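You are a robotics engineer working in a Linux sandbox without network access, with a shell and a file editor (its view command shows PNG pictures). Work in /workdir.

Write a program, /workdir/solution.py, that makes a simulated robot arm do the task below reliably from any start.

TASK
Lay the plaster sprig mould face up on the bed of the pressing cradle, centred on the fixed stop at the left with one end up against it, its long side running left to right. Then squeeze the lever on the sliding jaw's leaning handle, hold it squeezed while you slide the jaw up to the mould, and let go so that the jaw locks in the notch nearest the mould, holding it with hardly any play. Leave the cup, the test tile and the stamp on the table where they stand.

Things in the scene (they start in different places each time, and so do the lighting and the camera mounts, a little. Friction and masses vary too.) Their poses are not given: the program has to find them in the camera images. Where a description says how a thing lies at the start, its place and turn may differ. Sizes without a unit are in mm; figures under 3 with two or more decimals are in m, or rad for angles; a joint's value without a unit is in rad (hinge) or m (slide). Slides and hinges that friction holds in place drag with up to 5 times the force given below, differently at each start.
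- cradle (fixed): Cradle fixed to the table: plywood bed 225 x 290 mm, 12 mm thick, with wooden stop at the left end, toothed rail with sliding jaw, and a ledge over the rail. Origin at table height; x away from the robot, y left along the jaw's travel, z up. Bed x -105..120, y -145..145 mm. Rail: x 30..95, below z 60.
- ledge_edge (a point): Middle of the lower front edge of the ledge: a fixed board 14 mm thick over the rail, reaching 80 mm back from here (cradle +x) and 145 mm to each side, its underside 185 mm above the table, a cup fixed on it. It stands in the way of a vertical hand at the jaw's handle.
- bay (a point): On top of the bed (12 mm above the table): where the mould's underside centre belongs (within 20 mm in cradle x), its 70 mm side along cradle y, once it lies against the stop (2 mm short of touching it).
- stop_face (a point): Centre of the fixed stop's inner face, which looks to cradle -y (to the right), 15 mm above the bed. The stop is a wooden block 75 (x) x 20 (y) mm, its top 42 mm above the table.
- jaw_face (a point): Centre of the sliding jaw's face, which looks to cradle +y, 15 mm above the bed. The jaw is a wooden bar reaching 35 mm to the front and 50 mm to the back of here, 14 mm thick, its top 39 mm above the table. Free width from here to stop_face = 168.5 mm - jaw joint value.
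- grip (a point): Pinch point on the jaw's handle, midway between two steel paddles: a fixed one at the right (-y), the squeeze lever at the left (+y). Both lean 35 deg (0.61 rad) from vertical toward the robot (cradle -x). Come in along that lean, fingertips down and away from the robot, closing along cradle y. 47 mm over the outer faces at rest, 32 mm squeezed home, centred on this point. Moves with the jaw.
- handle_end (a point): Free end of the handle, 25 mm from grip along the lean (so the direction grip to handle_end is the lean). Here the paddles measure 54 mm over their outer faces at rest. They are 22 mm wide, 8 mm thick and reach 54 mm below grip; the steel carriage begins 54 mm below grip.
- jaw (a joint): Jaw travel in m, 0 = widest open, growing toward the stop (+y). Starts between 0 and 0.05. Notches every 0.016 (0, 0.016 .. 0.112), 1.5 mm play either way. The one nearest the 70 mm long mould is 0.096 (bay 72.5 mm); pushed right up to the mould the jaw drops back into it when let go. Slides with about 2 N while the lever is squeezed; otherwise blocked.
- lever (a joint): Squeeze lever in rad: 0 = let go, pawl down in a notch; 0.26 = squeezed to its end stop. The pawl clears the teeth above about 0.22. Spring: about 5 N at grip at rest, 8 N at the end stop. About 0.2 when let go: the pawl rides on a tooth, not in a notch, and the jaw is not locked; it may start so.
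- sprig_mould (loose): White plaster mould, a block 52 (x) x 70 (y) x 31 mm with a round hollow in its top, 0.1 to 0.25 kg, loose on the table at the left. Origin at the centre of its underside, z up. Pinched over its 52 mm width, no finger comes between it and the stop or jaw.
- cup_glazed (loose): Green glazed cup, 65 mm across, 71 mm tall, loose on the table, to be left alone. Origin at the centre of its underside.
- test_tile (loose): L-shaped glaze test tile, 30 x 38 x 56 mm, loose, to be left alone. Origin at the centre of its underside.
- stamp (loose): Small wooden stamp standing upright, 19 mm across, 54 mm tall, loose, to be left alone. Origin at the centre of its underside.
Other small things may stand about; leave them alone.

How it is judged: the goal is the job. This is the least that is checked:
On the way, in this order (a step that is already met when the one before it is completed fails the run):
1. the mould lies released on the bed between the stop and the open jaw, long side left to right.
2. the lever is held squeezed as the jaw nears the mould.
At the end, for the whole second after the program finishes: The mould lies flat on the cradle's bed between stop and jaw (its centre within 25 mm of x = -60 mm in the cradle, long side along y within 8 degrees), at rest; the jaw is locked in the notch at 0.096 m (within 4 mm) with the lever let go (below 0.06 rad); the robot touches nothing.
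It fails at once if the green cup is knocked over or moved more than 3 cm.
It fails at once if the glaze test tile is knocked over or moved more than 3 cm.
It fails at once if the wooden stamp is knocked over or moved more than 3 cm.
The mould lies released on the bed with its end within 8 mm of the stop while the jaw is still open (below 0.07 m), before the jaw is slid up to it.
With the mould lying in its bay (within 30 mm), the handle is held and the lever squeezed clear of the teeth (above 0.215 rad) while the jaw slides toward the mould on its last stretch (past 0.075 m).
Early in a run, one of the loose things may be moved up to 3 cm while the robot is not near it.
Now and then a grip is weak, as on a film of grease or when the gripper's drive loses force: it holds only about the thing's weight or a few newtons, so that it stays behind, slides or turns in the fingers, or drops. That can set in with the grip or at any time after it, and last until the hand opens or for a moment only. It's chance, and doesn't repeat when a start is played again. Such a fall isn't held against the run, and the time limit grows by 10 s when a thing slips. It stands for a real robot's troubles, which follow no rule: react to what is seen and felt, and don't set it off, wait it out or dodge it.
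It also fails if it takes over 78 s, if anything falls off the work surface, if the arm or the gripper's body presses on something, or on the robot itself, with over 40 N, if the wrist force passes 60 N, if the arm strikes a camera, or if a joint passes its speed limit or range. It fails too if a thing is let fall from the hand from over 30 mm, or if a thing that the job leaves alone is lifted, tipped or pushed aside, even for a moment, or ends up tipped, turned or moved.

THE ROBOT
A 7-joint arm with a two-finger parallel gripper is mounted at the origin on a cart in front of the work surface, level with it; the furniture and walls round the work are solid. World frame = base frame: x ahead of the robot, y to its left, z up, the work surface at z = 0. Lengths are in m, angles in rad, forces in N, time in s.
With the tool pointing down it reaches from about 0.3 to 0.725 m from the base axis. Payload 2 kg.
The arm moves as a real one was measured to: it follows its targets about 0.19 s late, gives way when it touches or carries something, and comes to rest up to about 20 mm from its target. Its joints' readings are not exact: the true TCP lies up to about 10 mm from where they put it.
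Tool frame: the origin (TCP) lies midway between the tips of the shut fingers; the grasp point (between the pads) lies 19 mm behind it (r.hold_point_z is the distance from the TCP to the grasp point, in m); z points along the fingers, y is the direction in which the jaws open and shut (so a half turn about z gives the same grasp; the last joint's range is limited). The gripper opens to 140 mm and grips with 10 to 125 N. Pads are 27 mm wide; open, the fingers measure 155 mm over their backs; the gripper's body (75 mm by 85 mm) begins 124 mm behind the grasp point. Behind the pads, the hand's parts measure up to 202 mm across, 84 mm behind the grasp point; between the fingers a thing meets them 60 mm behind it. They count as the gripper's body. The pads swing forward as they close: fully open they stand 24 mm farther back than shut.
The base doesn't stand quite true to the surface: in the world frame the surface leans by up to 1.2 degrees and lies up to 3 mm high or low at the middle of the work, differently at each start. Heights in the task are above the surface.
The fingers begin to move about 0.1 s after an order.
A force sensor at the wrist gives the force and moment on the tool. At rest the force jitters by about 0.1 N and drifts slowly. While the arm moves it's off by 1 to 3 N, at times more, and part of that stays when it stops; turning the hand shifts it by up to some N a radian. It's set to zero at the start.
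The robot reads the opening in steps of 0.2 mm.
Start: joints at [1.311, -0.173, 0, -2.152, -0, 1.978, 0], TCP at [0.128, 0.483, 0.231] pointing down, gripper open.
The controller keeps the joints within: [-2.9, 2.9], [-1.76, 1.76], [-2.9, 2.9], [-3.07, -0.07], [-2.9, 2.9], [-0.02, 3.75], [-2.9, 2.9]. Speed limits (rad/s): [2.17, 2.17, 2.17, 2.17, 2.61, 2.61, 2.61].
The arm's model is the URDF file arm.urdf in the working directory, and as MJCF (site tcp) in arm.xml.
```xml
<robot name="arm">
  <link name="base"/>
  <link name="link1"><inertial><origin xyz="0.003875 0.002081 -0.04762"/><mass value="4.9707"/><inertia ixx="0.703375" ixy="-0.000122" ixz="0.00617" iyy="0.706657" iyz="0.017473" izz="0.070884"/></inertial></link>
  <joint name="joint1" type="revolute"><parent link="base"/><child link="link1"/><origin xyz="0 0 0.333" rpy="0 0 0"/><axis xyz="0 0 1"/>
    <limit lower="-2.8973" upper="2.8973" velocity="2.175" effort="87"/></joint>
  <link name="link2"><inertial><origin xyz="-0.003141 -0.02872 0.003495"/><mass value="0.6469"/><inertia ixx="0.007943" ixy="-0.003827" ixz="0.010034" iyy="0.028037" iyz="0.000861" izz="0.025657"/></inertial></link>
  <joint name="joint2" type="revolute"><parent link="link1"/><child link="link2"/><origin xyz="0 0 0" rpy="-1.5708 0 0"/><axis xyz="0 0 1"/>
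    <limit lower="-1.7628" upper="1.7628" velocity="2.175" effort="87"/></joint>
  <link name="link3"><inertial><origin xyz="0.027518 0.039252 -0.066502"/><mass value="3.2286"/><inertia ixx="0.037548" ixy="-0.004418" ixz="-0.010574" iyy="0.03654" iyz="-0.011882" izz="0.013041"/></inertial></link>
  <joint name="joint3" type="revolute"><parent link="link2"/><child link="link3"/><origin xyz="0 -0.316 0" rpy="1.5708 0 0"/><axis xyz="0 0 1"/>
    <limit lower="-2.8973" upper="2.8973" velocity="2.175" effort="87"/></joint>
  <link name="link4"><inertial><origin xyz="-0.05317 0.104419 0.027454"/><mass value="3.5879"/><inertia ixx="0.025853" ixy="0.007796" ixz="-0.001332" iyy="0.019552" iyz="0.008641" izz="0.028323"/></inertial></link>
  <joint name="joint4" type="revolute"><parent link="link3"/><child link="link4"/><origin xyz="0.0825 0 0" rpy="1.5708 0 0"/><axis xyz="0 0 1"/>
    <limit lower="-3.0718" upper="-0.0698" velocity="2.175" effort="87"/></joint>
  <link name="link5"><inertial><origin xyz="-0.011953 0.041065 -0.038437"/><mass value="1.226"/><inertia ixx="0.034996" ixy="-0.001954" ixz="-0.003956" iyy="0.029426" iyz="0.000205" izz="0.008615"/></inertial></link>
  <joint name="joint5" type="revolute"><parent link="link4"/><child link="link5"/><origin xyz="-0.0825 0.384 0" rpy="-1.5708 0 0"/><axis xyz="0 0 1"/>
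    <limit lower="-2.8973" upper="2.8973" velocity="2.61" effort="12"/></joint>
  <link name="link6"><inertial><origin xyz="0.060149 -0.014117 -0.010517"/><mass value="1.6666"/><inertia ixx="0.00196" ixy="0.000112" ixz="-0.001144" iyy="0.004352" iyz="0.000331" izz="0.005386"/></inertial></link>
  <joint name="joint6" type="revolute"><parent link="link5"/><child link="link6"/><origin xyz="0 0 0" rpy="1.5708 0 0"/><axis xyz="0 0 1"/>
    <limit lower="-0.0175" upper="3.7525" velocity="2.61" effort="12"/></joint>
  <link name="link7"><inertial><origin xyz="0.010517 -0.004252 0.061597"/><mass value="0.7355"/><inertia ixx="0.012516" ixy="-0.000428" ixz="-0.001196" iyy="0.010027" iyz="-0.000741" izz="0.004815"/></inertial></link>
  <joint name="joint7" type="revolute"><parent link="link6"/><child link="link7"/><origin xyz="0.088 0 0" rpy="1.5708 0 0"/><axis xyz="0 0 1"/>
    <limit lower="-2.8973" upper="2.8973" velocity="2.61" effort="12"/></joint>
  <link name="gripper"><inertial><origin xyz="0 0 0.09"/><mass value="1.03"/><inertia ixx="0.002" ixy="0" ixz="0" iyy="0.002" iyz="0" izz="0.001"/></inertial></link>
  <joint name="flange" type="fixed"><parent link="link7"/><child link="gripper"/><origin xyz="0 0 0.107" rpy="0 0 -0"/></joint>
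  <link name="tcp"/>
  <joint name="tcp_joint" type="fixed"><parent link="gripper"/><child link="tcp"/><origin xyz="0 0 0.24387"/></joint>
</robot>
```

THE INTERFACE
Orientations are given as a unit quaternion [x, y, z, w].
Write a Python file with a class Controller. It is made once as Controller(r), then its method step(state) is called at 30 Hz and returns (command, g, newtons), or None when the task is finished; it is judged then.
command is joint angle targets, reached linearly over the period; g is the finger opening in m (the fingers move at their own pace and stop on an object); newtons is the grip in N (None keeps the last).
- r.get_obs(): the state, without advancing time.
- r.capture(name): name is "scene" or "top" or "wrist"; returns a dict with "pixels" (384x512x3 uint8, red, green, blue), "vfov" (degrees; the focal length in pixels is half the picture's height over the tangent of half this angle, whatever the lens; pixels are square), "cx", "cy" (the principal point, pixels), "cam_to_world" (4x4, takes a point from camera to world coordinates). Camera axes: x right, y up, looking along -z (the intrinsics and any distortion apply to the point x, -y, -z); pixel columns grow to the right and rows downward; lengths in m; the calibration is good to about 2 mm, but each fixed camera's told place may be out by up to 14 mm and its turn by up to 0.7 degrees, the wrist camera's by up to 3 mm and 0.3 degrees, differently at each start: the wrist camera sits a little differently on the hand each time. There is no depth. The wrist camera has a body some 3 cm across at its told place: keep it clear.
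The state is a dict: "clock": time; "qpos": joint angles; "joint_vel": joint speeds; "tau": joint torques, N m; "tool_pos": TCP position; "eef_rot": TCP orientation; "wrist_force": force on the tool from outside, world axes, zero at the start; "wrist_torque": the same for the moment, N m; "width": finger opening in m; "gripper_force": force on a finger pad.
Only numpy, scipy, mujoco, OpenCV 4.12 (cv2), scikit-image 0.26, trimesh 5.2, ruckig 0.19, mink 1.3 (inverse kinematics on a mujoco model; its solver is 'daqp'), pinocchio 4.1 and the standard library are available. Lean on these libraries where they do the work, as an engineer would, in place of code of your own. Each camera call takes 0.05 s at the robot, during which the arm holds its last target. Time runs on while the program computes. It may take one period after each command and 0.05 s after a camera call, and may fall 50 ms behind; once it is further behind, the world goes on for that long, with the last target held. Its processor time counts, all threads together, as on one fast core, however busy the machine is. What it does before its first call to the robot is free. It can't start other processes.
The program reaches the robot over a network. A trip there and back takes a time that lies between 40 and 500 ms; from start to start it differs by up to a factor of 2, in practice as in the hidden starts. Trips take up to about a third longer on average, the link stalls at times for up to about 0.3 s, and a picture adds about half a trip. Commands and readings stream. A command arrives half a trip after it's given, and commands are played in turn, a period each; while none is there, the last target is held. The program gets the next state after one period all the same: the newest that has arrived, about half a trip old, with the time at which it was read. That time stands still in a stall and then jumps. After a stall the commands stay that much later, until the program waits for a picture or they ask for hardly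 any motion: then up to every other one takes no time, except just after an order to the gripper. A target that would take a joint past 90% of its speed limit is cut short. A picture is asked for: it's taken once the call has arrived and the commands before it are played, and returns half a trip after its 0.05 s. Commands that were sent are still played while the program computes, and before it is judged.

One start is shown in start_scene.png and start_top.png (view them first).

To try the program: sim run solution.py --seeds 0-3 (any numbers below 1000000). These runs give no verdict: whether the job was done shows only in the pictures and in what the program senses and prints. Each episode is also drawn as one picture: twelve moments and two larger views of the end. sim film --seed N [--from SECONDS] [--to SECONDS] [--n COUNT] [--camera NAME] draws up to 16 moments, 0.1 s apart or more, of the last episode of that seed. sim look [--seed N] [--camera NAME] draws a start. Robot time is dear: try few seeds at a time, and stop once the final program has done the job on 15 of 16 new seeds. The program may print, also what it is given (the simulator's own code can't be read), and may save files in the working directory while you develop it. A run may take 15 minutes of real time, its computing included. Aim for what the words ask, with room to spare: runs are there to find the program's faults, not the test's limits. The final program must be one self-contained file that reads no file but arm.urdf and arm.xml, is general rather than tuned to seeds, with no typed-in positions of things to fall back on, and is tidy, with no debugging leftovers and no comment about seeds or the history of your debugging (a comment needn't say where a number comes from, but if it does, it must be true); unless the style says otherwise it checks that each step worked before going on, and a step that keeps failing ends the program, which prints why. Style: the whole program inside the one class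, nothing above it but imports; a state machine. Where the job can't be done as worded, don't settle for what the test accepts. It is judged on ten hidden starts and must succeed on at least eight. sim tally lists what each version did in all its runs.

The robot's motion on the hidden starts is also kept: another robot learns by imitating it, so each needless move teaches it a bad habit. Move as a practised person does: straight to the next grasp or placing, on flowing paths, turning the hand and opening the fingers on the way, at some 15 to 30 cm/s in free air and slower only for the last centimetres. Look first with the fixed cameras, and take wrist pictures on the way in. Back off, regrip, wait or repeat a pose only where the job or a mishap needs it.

View /workdir/start_scene.png

View /workdir/start_top.png

```bash
cd /workdir; ls -la; cat arm.xml; sim --help; sim run --help; sim look --help; sim film --help; nproc
```

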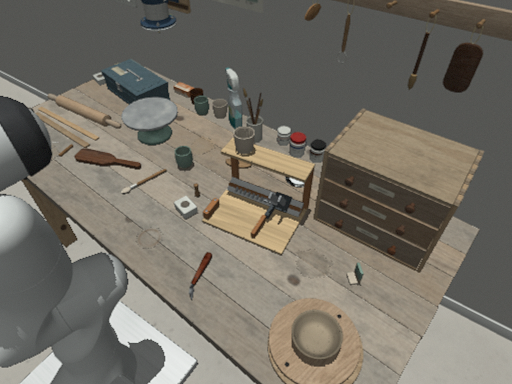

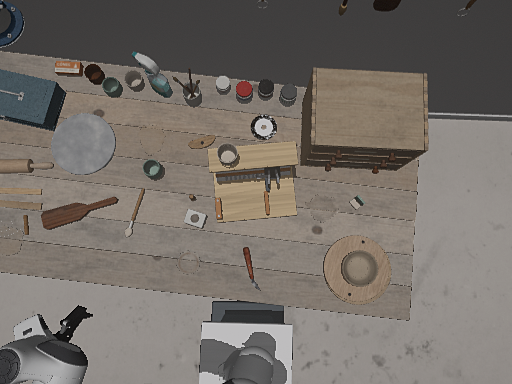

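```text
total 580
drwxr-xr-x  3 agent agent   4096 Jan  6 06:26 .
drwxr-xr-x 23 root  root    4096 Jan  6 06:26 ..
-rw-r--r--  1 agent agent   3564 Jan  1  1970 arm.urdf
-rw-r--r--  1 agent agent   2537 Jan  1  1970 arm.xml
drwxr-xr-x  2 agent agent   4096 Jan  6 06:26 pics
-rw-r--r--  1 agent agent 304342 Jan  1  1970 start_scene.png
-rw-r--r--  1 agent agent 264687 Jan  1  1970 start_top.png
<mujoco model="arm">
  <compiler angle="radian" eulerseq="XYZ"/>
  <worldbody>
    <body name="link1" pos="0 0 0.333" euler="0 0 0">
      <joint name="joint1" axis="0 0 1" range="-2.8973 2.8973" armature="0.0796"/>
      <inertial pos="0.003875 0.002081 -0.04762" mass="4.9707" fullinertia="0.703375 0.706657 0.070884 -0.000122 0.00617 0.017473"/>
      <body name="link2" pos="0 0 0" euler="-1.5708 0 0">
        <joint name="joint2" axis="0 0 1" range="-1.7628 1.7628" armature="0.0638"/>
        <inertial pos="-0.003141 -0.02872 0.003495" mass="0.6469" fullinertia="0.007943 0.028037 0.025657 -0.003827 0.010034 0.000861"/>
        <body name="link3" pos="0 -0.316 0" euler="1.5708 0 0">
          <joint name="joint3" axis="0 0 1" range="-2.8973 2.8973" armature="0.0486"/>
          <inertial pos="0.027518 0.039252 -0.066502" mass="3.2286" fullinertia="0.037548 0.03654 0.013041 -0.004418 -0.010574 -0.011882"/>
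          <body name="link4" pos="0.0825 0 0" euler="1.5708 0 0">
            <joint name="joint4" axis="0 0 1" range="-3.0718 -0.0698" armature="0.003"/>
            <inertial pos="-0.05317 0.104419 0.027454" mass="3.5879" fullinertia="0.025853 0.019552 0.028323 0.007796 -0.001332 0.008641"/>
            <body name="link5" pos="-0.0825 0.384 0" euler="-1.5708 0 0">
              <joint name="joint5" axis="0 0 1" range="-2.8973 2.8973" armature="0.0366"/>
              <inertial pos="-0.011953 0.041065 -0.038437" mass="1.226" fullinertia="0.034996 0.029426 0.008615 -0.001954 -0.003956 0.000205"/>
              <body name="link6" pos="0 0 0" euler="1.5708 0 0">
                <joint name="joint6" axis="0 0 1" range="-0.0175 3.7525" armature="0.018"/>
                <inertial pos="0.060149 -0.014117 -0.010517" mass="1.6666" fullinertia="0.00196 0.004352 0.005386 0.000112 -0.001144 0.000331"/>
                <body name="link7" pos="0.088 0 0" euler="1.5708 0 0">
                  <joint name="joint7" axis="0 0 1" range="-2.8973 2.8973" armature="0.0182"/>
                  <inertial pos="0.010517 -0.004252 0.061597" mass="0.7355" fullinertia="0.012516 0.010027 0.004815 -0.000428 -0.001196 -0.000741"/>
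                  <body name="gripper" pos="0 0 0.107" euler="0 0 -0">
                    <inertial pos="0 0 0.090" mass="1.03" diaginertia="0.002 0.002 0.001"/>
                    <site name="tcp" pos="0 0 0.24387"/>
                  </body>
                </body>
              </body>
            </body>
          </body>
        </body>
      </body>
    </body>
  </worldbody>
</mujoco>usage: sim [-h] {run,look,film,tally} ...

positional arguments:
  {run,look,film,tally}

options:
  -h, --help            show this help message and exit
usage: sim run [-h] [--seeds SEEDS] [--film] program

positional arguments:
  program

options:
  -h, --help     show this help message and exit
  --seeds SEEDS
  --film
usage: sim look [-h] [--seed SEED] [--camera CAMERA]

options:
  -h, --help       show this help message and exit
  --seed SEED
  --camera CAMERA
usage: sim film [-h] [--seed SEED] [--from START] [--to STOP] [--n N]
                [--camera CAMERA]

options:
  -h, --help       show this help message and exit
  --seed SEED
  --from START
  --to STOP
  --n N
  --camera CAMERA
4
```

```bash
cd /workdir; for s in 0 1 2 3 4 5; do sim look --seed $s; done; sim look --seed 0 --camera wrist; ls -la pics; sim tally; python -c "import mujoco; print(mujoco.__version__)"; python -c "import matplotlib"
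```

```text
picture: /workdir/pics/look_1.png
picture: /workdir/pics/look_2.png
picture: /workdir/pics/look_3.png
picture: /workdir/pics/look_4.png
picture: /workdir/pics/look_5.png
picture: /workdir/pics/look_6.png
picture: /workdir/pics/look_7.png
total 2052
drwxr-xr-x 2 agent agent   4096 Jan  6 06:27 .
drwxr-xr-x 3 agent agent   4096 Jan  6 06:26 ..
-rw-r--r-- 1 agent agent 295059 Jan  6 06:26 look_1.png
-rw-r--r-- 1 agent agent 300903 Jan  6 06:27 look_2.png
-rw-r--r-- 1 agent agent 306261 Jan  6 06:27 look_3.png
-rw-r--r-- 1 agent agent 306177 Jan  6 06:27 look_4.png
-rw-r--r-- 1 agent agent 304786 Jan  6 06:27 look_5.png
-rw-r--r-- 1 agent agent 313401 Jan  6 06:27 look_6.png
-rw-r--r-- 1 agent agent 253585 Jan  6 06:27 look_7.png
no runs yet
3.10.0
Traceback (most recent call last):
  File "<string>", line 1, in <module>
    import matplotlib
ModuleNotFoundError: No module named 'matplotlib'
```

```bash
cd /workdir; for s in 0 1 2 3 4 5; do sim look --seed $s --camera top; done; python -c "
import cv2,numpy as np
im=[cv2.imread(f'pics/look_{i}.png') for i in range(1,7)]
print(im[0].shape)
cv2.imwrite('m1.png',np.vstack([np.hstack(im[:3]),np.hstack(im[3:])]))
im=[cv2.imread(f'pics/look_{i}.png') for i in range(8,14)]
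cv2.imwrite('m2.png',np.vstack([np.hstack(im[:3]),np.hstack(im[3:])]))
"
```

View /workdir/m1.png

View /workdir/m2.png

View /workdir/pics/look_7.png

```text
picture: /workdir/pics/look_8.png
picture: /workdir/pics/look_9.png
picture: /workdir/pics/look_10.png
picture: /workdir/pics/look_11.png
picture: /workdir/pics/look_12.png
picture: /workdir/pics/look_13.png
(384, 512, 3)
```

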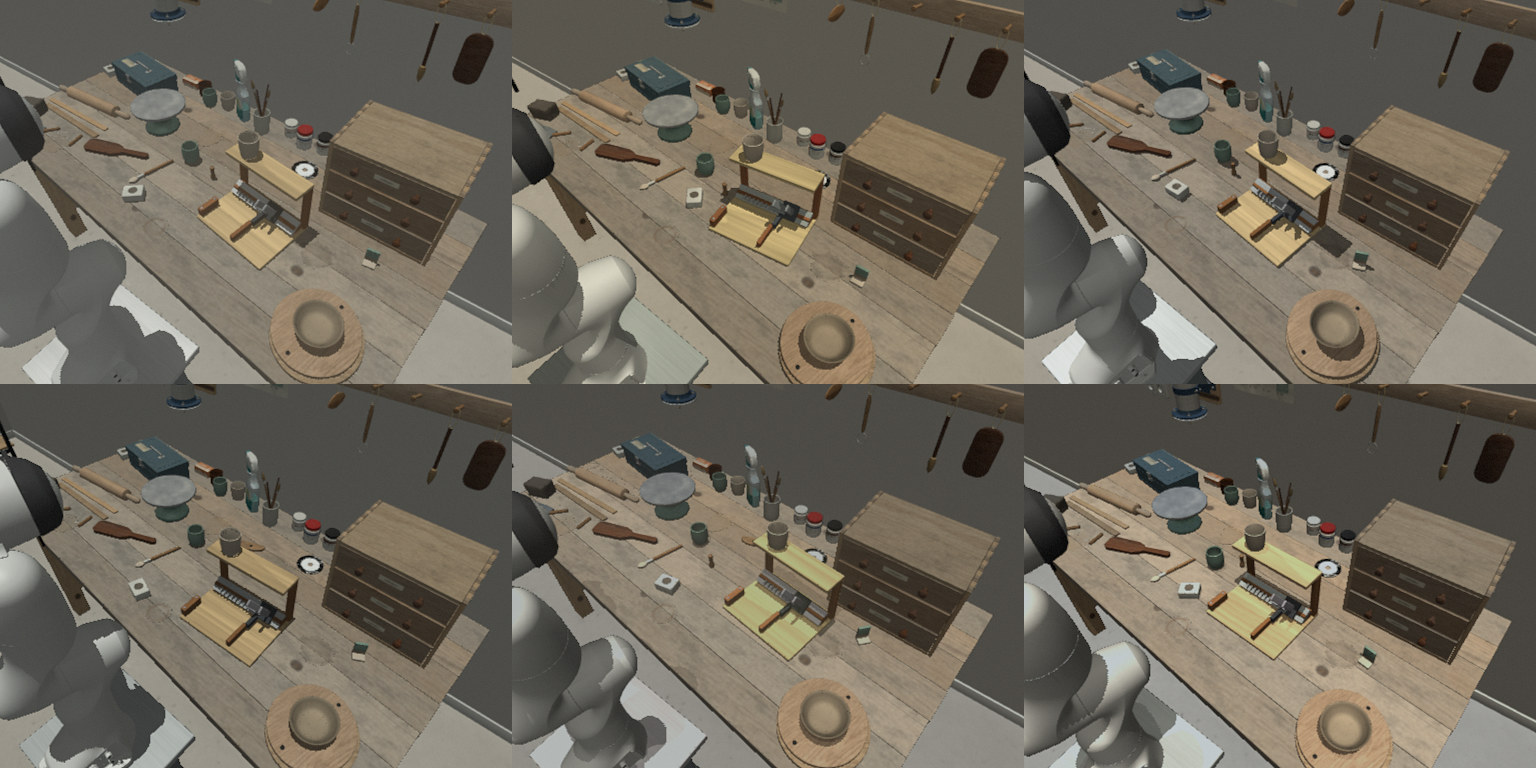

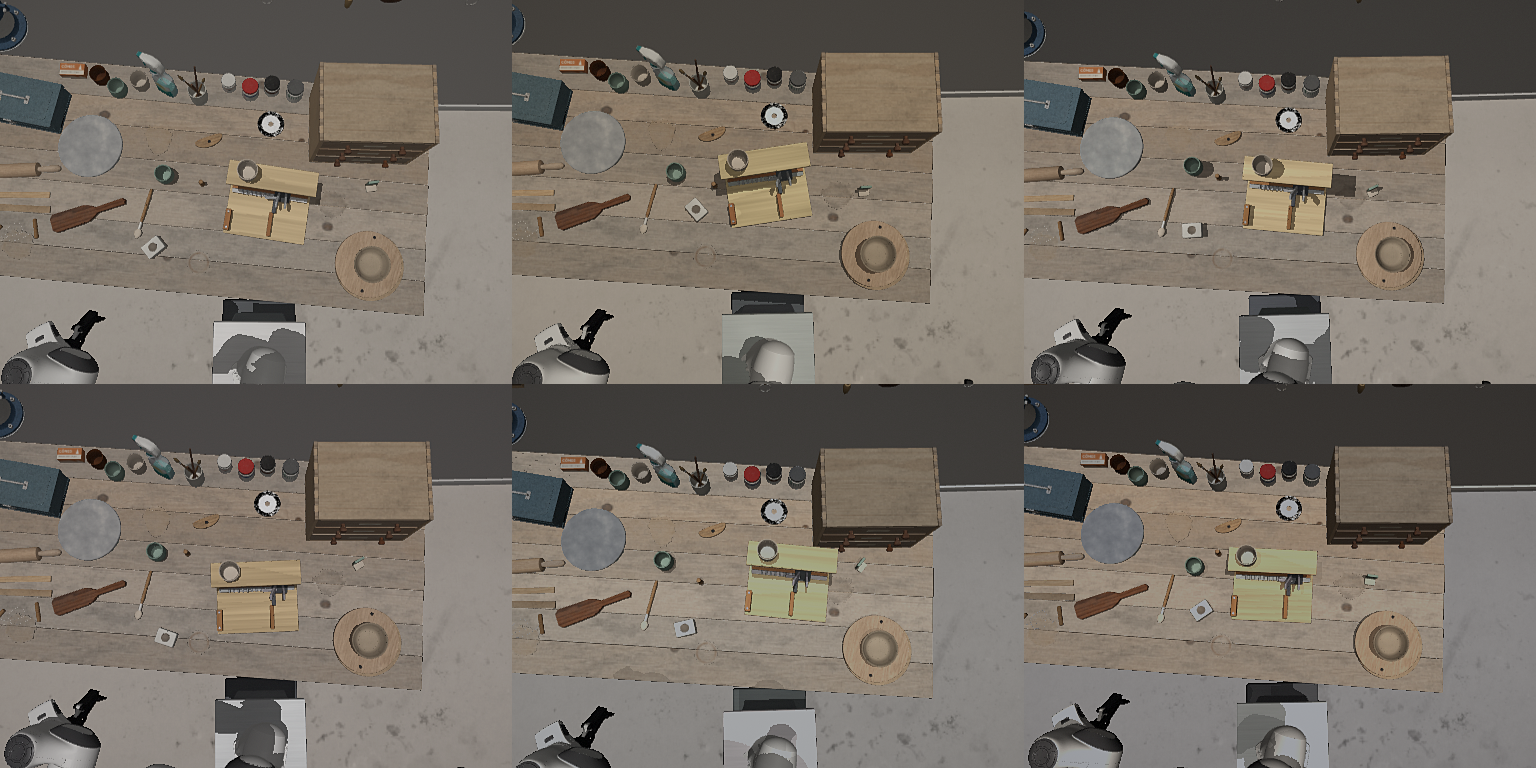

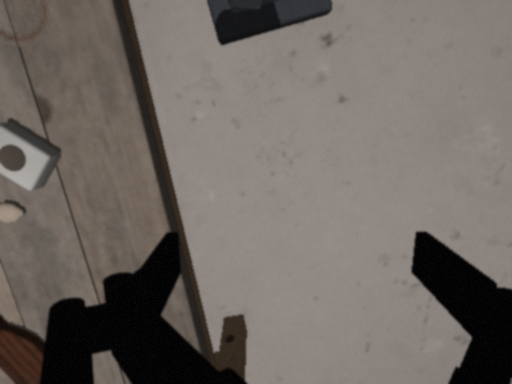

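```bash
cd /workdir; mkdir -p dev data; cat > dev/p0.py <<'E'
import numpy as np, pickle, time, os
class Controller:
    def __init__(s,r):
        s.r=r; s.n=0
    def step(s,st):
        np.set_printoptions(precision=4,suppress=True)
        print(st); print([a for a in dir(s.r) if not a.startswith('_')], s.r.hold_point_z)
        d={}
        for n in ['top','scene','wrist']:
            c=s.r.capture(n); d[n]=c
            print(n,{k:v for k,v in c.items() if k!='pixels'}, s.r.get_obs()['clock'])
        d['st']=st
        pickle.dump(d,open('/workdir/data/start_%d.pkl'%(time.time()*1000),'wb'))
        return None
E
sim run dev/p0.py --seeds 0-1; ls data
```

```text
seed 0: ran (2.63 s)
  peaks (forces smoothed over 0.04 s; joint_speed as a share of its limit): {'wrist_N': 0.04, 'joint_speed': 0.0}
  printed:
    {'clock': 0.0, 'qpos': array([ 1.311 , -0.1682,  0.    , -2.1518,  0.    ,  1.9784,  0.    ]), 'joint_vel': array([-0.0011, -0.0005, -0.0007, -0.0003,  0.0004,  0.0014,  0.0003]), 'tau': array([ -0.1476, -26.6252,  -0.2744,  24.32  ,   0.6371,   2.6724,
             0.0472]), 'tool_pos': array([0.1283, 0.4827, 0.2286]), 'eef_rot': array([ 0.7927,  0.6096, -0.002 ,  0.0016]), 'wrist_force': array([0., 0., 0.]), 'wrist_torque': array([-0.0041, -0.0026, -0.0062]), 'gripper_force': 0.0, 'width': 0.140063}
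    ['PlanningError', 'capture', 'get_obs', 'hold_point_z'] 0.0188
    top {'vfov': 47.188036324727676, 'cx': 258.4731111088594, 'cy': 192.36298468446577, 'cam_to_world': array([[-0.0031,  0.9883, -0.1522,  0.3671],
           [-0.9999, -0.0045, -0.0091, -0.0101],
           [-0.0097,  0.1521,  0.9883,  1.5826],
           [ 0.    ,  0.    ,  0.    ,  1.    ]])} 0.2667
    scene {'vfov': 53.64653294830864, 'cx': 251.96521880789902, 'cy': 193.19029293531872, 'cam_to_world': array([[ 0.5921,  0.599 , -0.539 , -0.0635],
           [-0.8049,  0.407 , -0.4319, -0.5262],
           [-0.0394,  0.6896,  0.7231,  0.9669],
           [ 0.    ,  0.    ,  0.    ,  1.    ]])} 0.7167
    wrist {'vfov': 56.713051069962354, 'cx': 259.7900781988443, 'cy': 197.83182043797362, 'cam_to_world': array([[-0.9662, -0.2503, -0.0617,  0.1276],
           [ 0.2578, -0.9378, -0.2327,  0.3987],
           [ 0.0004, -0.2407,  0.9706,  0.4532],
           [ 0.    ,  0.    ,  0.    ,  1.    ]])} 1.2167
seed 1: ran (2.21 s)
  peaks (forces smoothed over 0.04 s; joint_speed as a share of its limit): {'wrist_N': 0.06, 'joint_speed': 0.0}
  printed:
    {'clock': 0.0, 'qpos': array([ 1.311 , -0.1682, -0.    , -2.1517,  0.    ,  1.9785, -0.    ]), 'joint_vel': array([-0.001 ,  0.0004,  0.001 ,  0.0012,  0.0007,  0.0005,  0.0005]), 'tau': array([ -0.4795, -26.0927,  -0.6328,  24.4956,   0.6952,   2.74  ,
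             0.0472]), 'tool_pos': array([0.1283, 0.4827, 0.2286]), 'eef_rot': array([ 0.7927,  0.6095, -0.002 ,  0.0016]), 'wrist_force': array([0., 0., 0.]), 'wrist_torque': array([ 0.0061, -0.0139,  0.0041]), 'gripper_force': 0.0, 'width': 0.140063}
    ['PlanningError', 'capture', 'get_obs', 'hold_point_z'] 0.0188
    top {'vfov': 47.188036324727676, 'cx': 258.4731111088594, 'cy': 192.36298468446577, 'cam_to_world': array([[-0.0189,  0.9932, -0.1149,  0.3824],
           [-0.9998, -0.0189,  0.0015,  0.0015],
           [-0.0007,  0.1149,  0.9934,  1.5722],
           [ 0.    ,  0.    ,  0.    ,  1.    ]])} 0.2083
    scene {'vfov': 53.64653294830864, 'cx': 251.96521880789902, 'cy': 193.19029293531872, 'cam_to_world': array([[ 0.6065,  0.5849, -0.5385, -0.0282],
           [-0.795 ,  0.4336, -0.4243, -0.4936],
           [-0.0146,  0.6854,  0.728 ,  0.9752],
           [ 0.    ,  0.    ,  0.    ,  1.    ]])} 0.5417
    wrist {'vfov': 56.713051069962354, 'cx': 259.7900781988443, 'cy': 197.83182043797362, 'cam_to_world': array([[-0.9662, -0.2503, -0.0617,  0.1276],
           [ 0.2578, -0.9378, -0.2327,  0.3987],
           [ 0.0004, -0.2407,  0.9706,  0.4532],
           [ 0.    ,  0.    ,  0.    ,  1.    ]])} 0.8333
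2 run
start_1799216929755.pkl
start_1799216930863.pkl
```

```bash
cd /workdir; python -c "
import cv2,numpy as np,pickle,glob
rows=[]
for f in sorted(glob.glob('data/start*')):
    d=pickle.load(open(f,'rb'))
    a=d['top']['pixels'][130:270,130:340,::-1]; b=d['scene']['pixels'][130:270,110:320,::-1]
    rows.append(np.hstack([cv2.resize(x,None,fx=4,fy=4,interpolation=cv2.INTER_CUBIC) for x in (a,b)]))
cv2.imwrite('m1.png',np.vstack(rows))
"
```

View /workdir/m1.png

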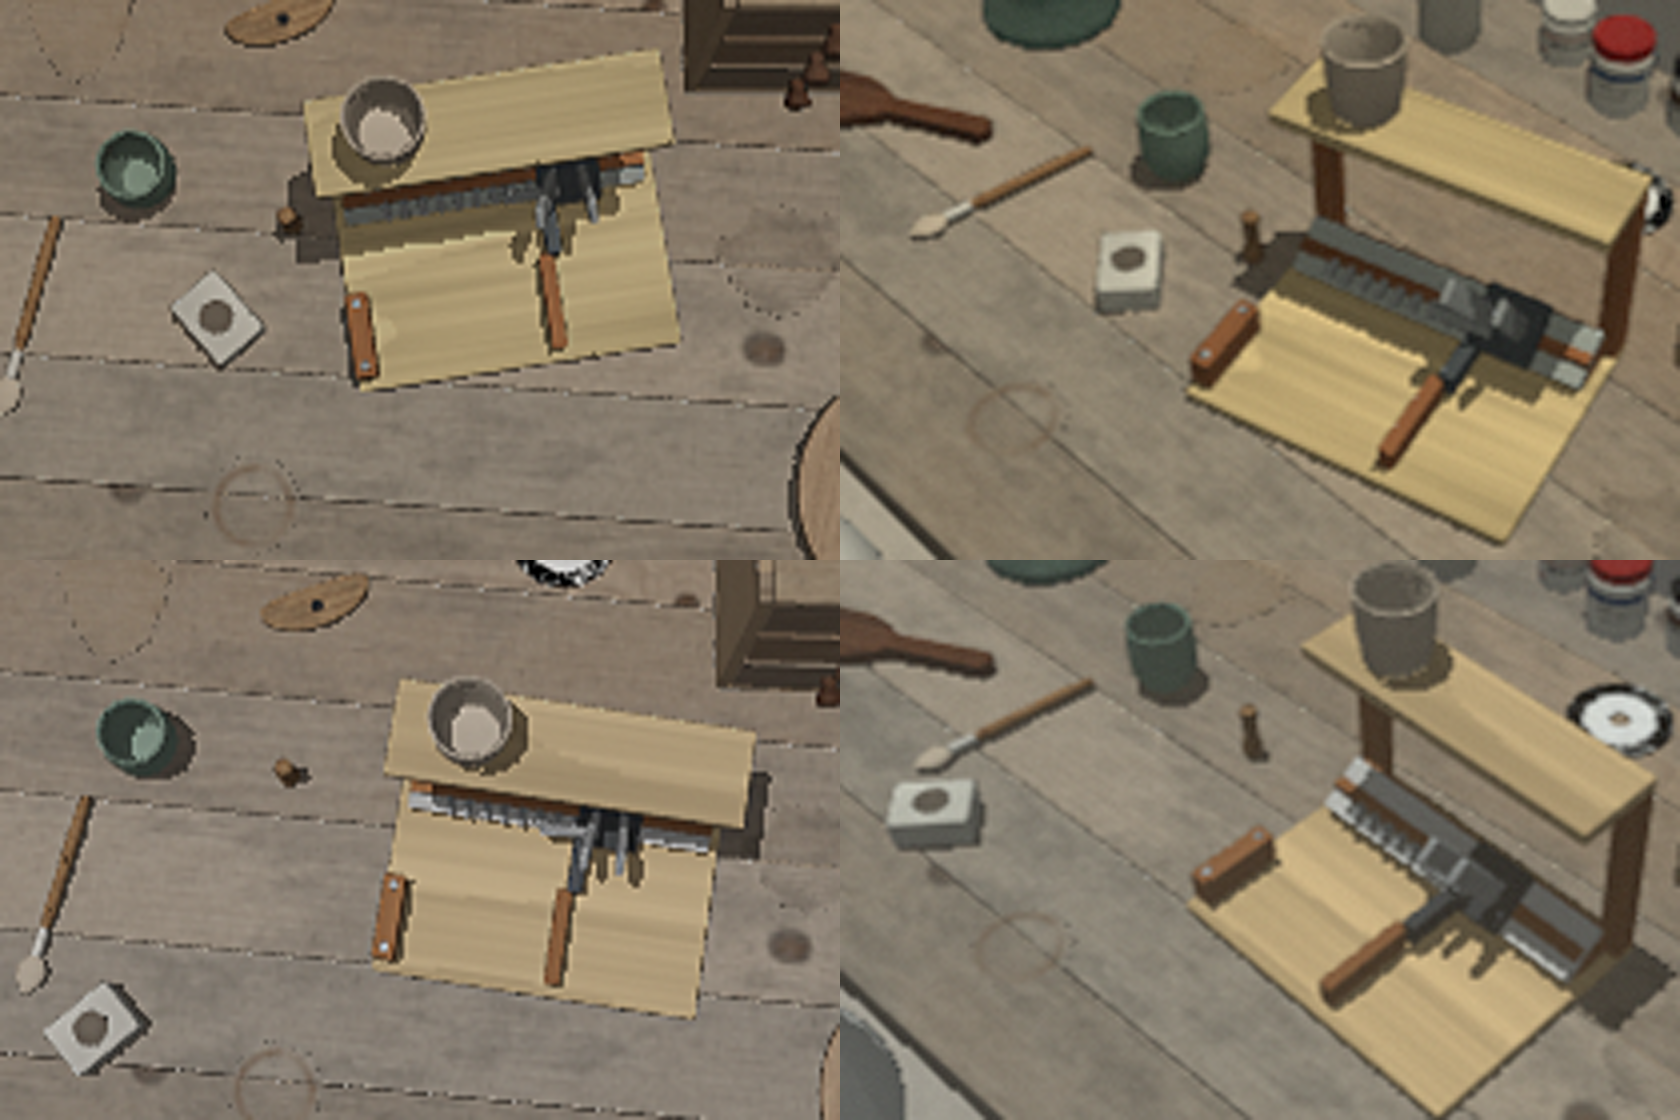

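```bash
cd /workdir; cat > dev/u.py <<'E'
import numpy as np, cv2, pickle, glob
np.set_printoptions(precision=4,suppress=True,linewidth=160)
def foc(c): return 192/np.tan(np.radians(c['vfov'])/2)
def ray(c,uv):
    uv=np.atleast_2d(uv).astype(float); f=foc(c)
    d=np.c_[(uv[:,0]-c['cx'])/f,-(uv[:,1]-c['cy'])/f,-np.ones(len(uv))]
    return d@c['cam_to_world'][:3,:3].T
def back(c,uv,z):
    d=ray(c,uv); o=c['cam_to_world'][:3,3]
    return o+d*((z-o[2])/d[:,2])[:,None]
def proj(c,P):
    T=c['cam_to_world']; p=(np.atleast_2d(P)-T[:3,3])@T[:3,:3]; f=foc(c)
    return np.c_[c['cx']+f*p[:,0]/-p[:,2], c['cy']-f*p[:,1]/-p[:,2]]
E
cd dev; python -c "
from u import *
d=pickle.load(open(sorted(glob.glob('../data/start*'))[1],'rb'))
c=d['top']; print(c['cam_to_world'][:3,3])
z=lambda x,y:[130+(x+.5)/4-.5,130+(y-560+.5)/4-.5]
b=back(c,[z(375,967),z(695,1018)],.012);print(b,np.linalg.norm(b[0]-b[1]))
l=back(c,[z(386,773),z(745,827),z(756,734),z(400,680)],.199);print(l,np.linalg.norm(l[0]-l[1]))
print(back(c,[z(96,1028)],.031), back(c,[z(393,885),z(384,948)],.042),back(c,[z(563,892),z(554,983)],.039))
"
```

```text
[ 0.3671 -0.0101  1.5826]
[[ 0.4686  0.1301  0.012 ]
 [ 0.4224 -0.1543  0.012 ]] 0.2881430312922694
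[[ 0.6113  0.106   0.199 ]
 [ 0.5664 -0.1796  0.199 ]
 [ 0.6416 -0.1901  0.199 ]
 [ 0.6873  0.0953  0.199 ]] 0.28913133790768275
[[0.4148 0.3731 0.031 ]] [[0.5387 0.1122 0.042 ]
 [0.4833 0.1197 0.042 ]] [[ 0.5323 -0.0376  0.039 ]
 [ 0.4523 -0.0292  0.039 ]]
```

```bash
cd /workdir; cat > dev/p1.py <<'E'
import numpy as np, pickle, time, mujoco
from scipy.spatial.transform import Rotation as Rot, Slerp
class Controller:
    def __init__(s,r):
        s.r=r; s.m=mujoco.MjModel.from_xml_path('arm.xml'); s.d=mujoco.MjData(s.m); s.g=None; s.log=[]; s.pics=[]; s.w=0.14
    def fk(s,q):
        s.d.qpos[:]=q; mujoco.mj_kinematics(s.m,s.d); mujoco.mj_comPos(s.m,s.d)
        return s.d.site_xpos[0].copy(), s.d.site_xmat[0].reshape(3,3).copy()
    def ik(s,p,R,q):
        q=q.copy(); J=np.zeros((6,7))
        for i in range(4):
            p0,R0=s.fk(q); mujoco.mj_jacSite(s.m,s.d,J[:3],J[3:],0)
            e=np.r_[p-p0,Rot.from_matrix(R@R0.T).as_rotvec()]
            Ji=J.T@np.linalg.inv(J@J.T+1e-5*np.eye(6)); n=np.zeros(7); n[2]=-0.05*q[2]
            q+=Ji@e+(np.eye(7)-Ji@J)@n
        return q
    def ori(s,yaw,tilt=0): return (Rot.from_euler('z',yaw)*Rot.from_euler('y',-tilt)*Rot.from_euler('x',np.pi)).as_matrix()
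    def move(s,p,R,T,hold=0.8):
        p0,R0=s.fk(s.q); sl=Slerp([0,1],Rot.from_matrix([R0,R])); n=int(T*30)
        for i in range(1,n+1):
            t=i/n; u=t**3*(10-15*t+6*t*t)
            s.q=s.ik(p0+(p-p0)*u,sl(min(u,1)).as_matrix(),s.q); yield
        for i in range(int(hold*30)): yield
        print('err mm',(s.st['tool_pos']-p)*1000,'q',s.q,'dq',s.st['qpos']-s.q,'F',s.st['wrist_force'])
    def pic(s,n='wrist'):
        c=s.r.capture(n); c['st']=s.r.get_obs(); c['name']=n; s.pics.append(c)
    def run(s):
        s.q=s.st['qpos'].copy(); s.pic('top')
        a=np.radians(-9.2); C=Rot.from_euler('z',a).as_matrix(); o=np.array([.549,-.029,0]); W=lambda *p:o+C@np.array(p)
        s.w=0.085
        yield from s.move(np.array([.415,.373,.12]),s.ori(0.7),1.6); s.pic()
        yield from s.move(np.array([.415,.373,.06]),s.ori(0.7),.8); s.pic()
        yield from s.move(W(-.08,.2,.13),s.ori(a-.5),1.6); s.pic()
        s.w=0.052
        yield from s.move(W(-.065,.07,.09),s.ori(a-np.pi/2),1.6); s.pic()
        s.w=0.1
        yield from s.move(W(-.08,0.02,.16),s.ori(a-.6,.3),1.5); s.pic()
        yield from s.move(W(-.07,-.04,.18),s.ori(a,.61),1.3); s.pic(); s.pic('scene')
        yield from s.move(W(-.04,-.04,.145),s.ori(a,.61),.8); s.pic()
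        yield from s.move(W(-.07,-.12,.15),s.ori(a+.7,.61),1.5); s.pic()
        yield from s.move(W(-.09,-.0,.10),s.ori(a-.4,.8),1.8); s.pic()
        pickle.dump((s.log,s.pics),open('/workdir/data/survey.pkl','wb'))
    def step(s,st):
        np.set_printoptions(precision=3,suppress=True,linewidth=200)
        s.st=st
        if s.g is None: s.g=s.run()
        try: next(s.g)
        except StopIteration: return None
        s.log.append((st,s.q.copy(),s.w))
        return s.q,s.w,40
E
sim run dev/p1.py --seeds 0; cd dev; python -c "
from u import *
log,p=pickle.load(open('../data/survey.pkl','rb'))
im=[c['pixels'][...,::-1] for c in p if c['name']=='wrist']
cv2.imwrite('../m1.png',np.vstack([np.hstack(im[i:i+3]) for i in (0,3,6)]))
"
```

View /workdir/m1.png

```text
seed 0: ran (26.22 s)
  peaks (forces smoothed over 0.04 s; joint_speed as a share of its limit): {'wrist_N': 2.05, 'joint_speed': 0.9}
  printed:
    err mm [-4.58  -6.243 -4.586] q [ 0.767  0.104 -0.035 -2.12   0.005  2.224  0.029] dq [ 0.028 -0.005 -0.028 -0.018 -0.005  0.001 -0.021] F [ 2.091 -0.863 -0.385]
    err mm [-0.685 -3.236 -5.018] q [ 0.735  0.195 -0.003 -2.171  0.001  2.365  0.032] dq [ 0.027  0.014 -0.028  0.008 -0.001 -0.011 -0.022] F [ 1.748 -0.973 -0.109]
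    err mm [  6.082   1.566 -10.159] q [ 0.375  0.023 -0.028 -2.196  0.001  2.219  1.006] dq [ 0.029  0.023 -0.029 -0.002 -0.001  0.034 -0.022] F [ 2.728 -5.553 -0.145]
    err mm [ 0.979 -0.454 -7.791] q [ 0.117 -0.014 -0.016 -2.358 -0.     2.344  1.833] dq [ 0.028  0.036 -0.028  0.027  0.    -0.016 -0.023] F [-1.054 -7.353 -0.163]
    err mm [-0.784  2.136 -6.772] q [ 0.14  -0.354 -0.008 -2.595 -0.353  2.401  1.135] dq [ 0.004  0.03  -0.     0.019  0.014 -0.014  0.019] F [ 2.116 -6.53   1.147]
    err mm [ 0.574  2.687 -8.128] q [-0.034 -0.638 -0.175 -2.996 -0.439  2.959  0.362] dq [ 0.027  0.031 -0.023  0.019 -0.026 -0.014  0.038] F [ 2.804 -3.867  1.794]
    err mm [-7.659  5.248 -6.766] q [-0.156 -0.399 -0.037 -2.945 -0.342  3.157  0.31 ] dq [ 0.027 -0.007 -0.027 -0.012 -0.023 -0.013  0.033] F [ 2.527 -4.283  2.202]
    err mm [-3.897  1.064 -7.097] q [-0.142 -0.386 -0.406 -2.719  0.722  2.543 -1.652] dq [ 0.035 -0.009 -0.027 -0.023 -0.022  0.036  0.033] F [ 2.246 -1.727  2.029]
    err mm [ -7.387 -93.79   57.053] q [-1.062 -0.781  1.251 -2.697  4.037  3.334 -3.109] dq [ 0.147  0.137 -0.142 -0.016 -1.164 -0.072  0.319] F [ 1.827 -2.107  1.166]
seed 0 drawn, picture: /workdir/pics/film_3_0.png
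1 run
```

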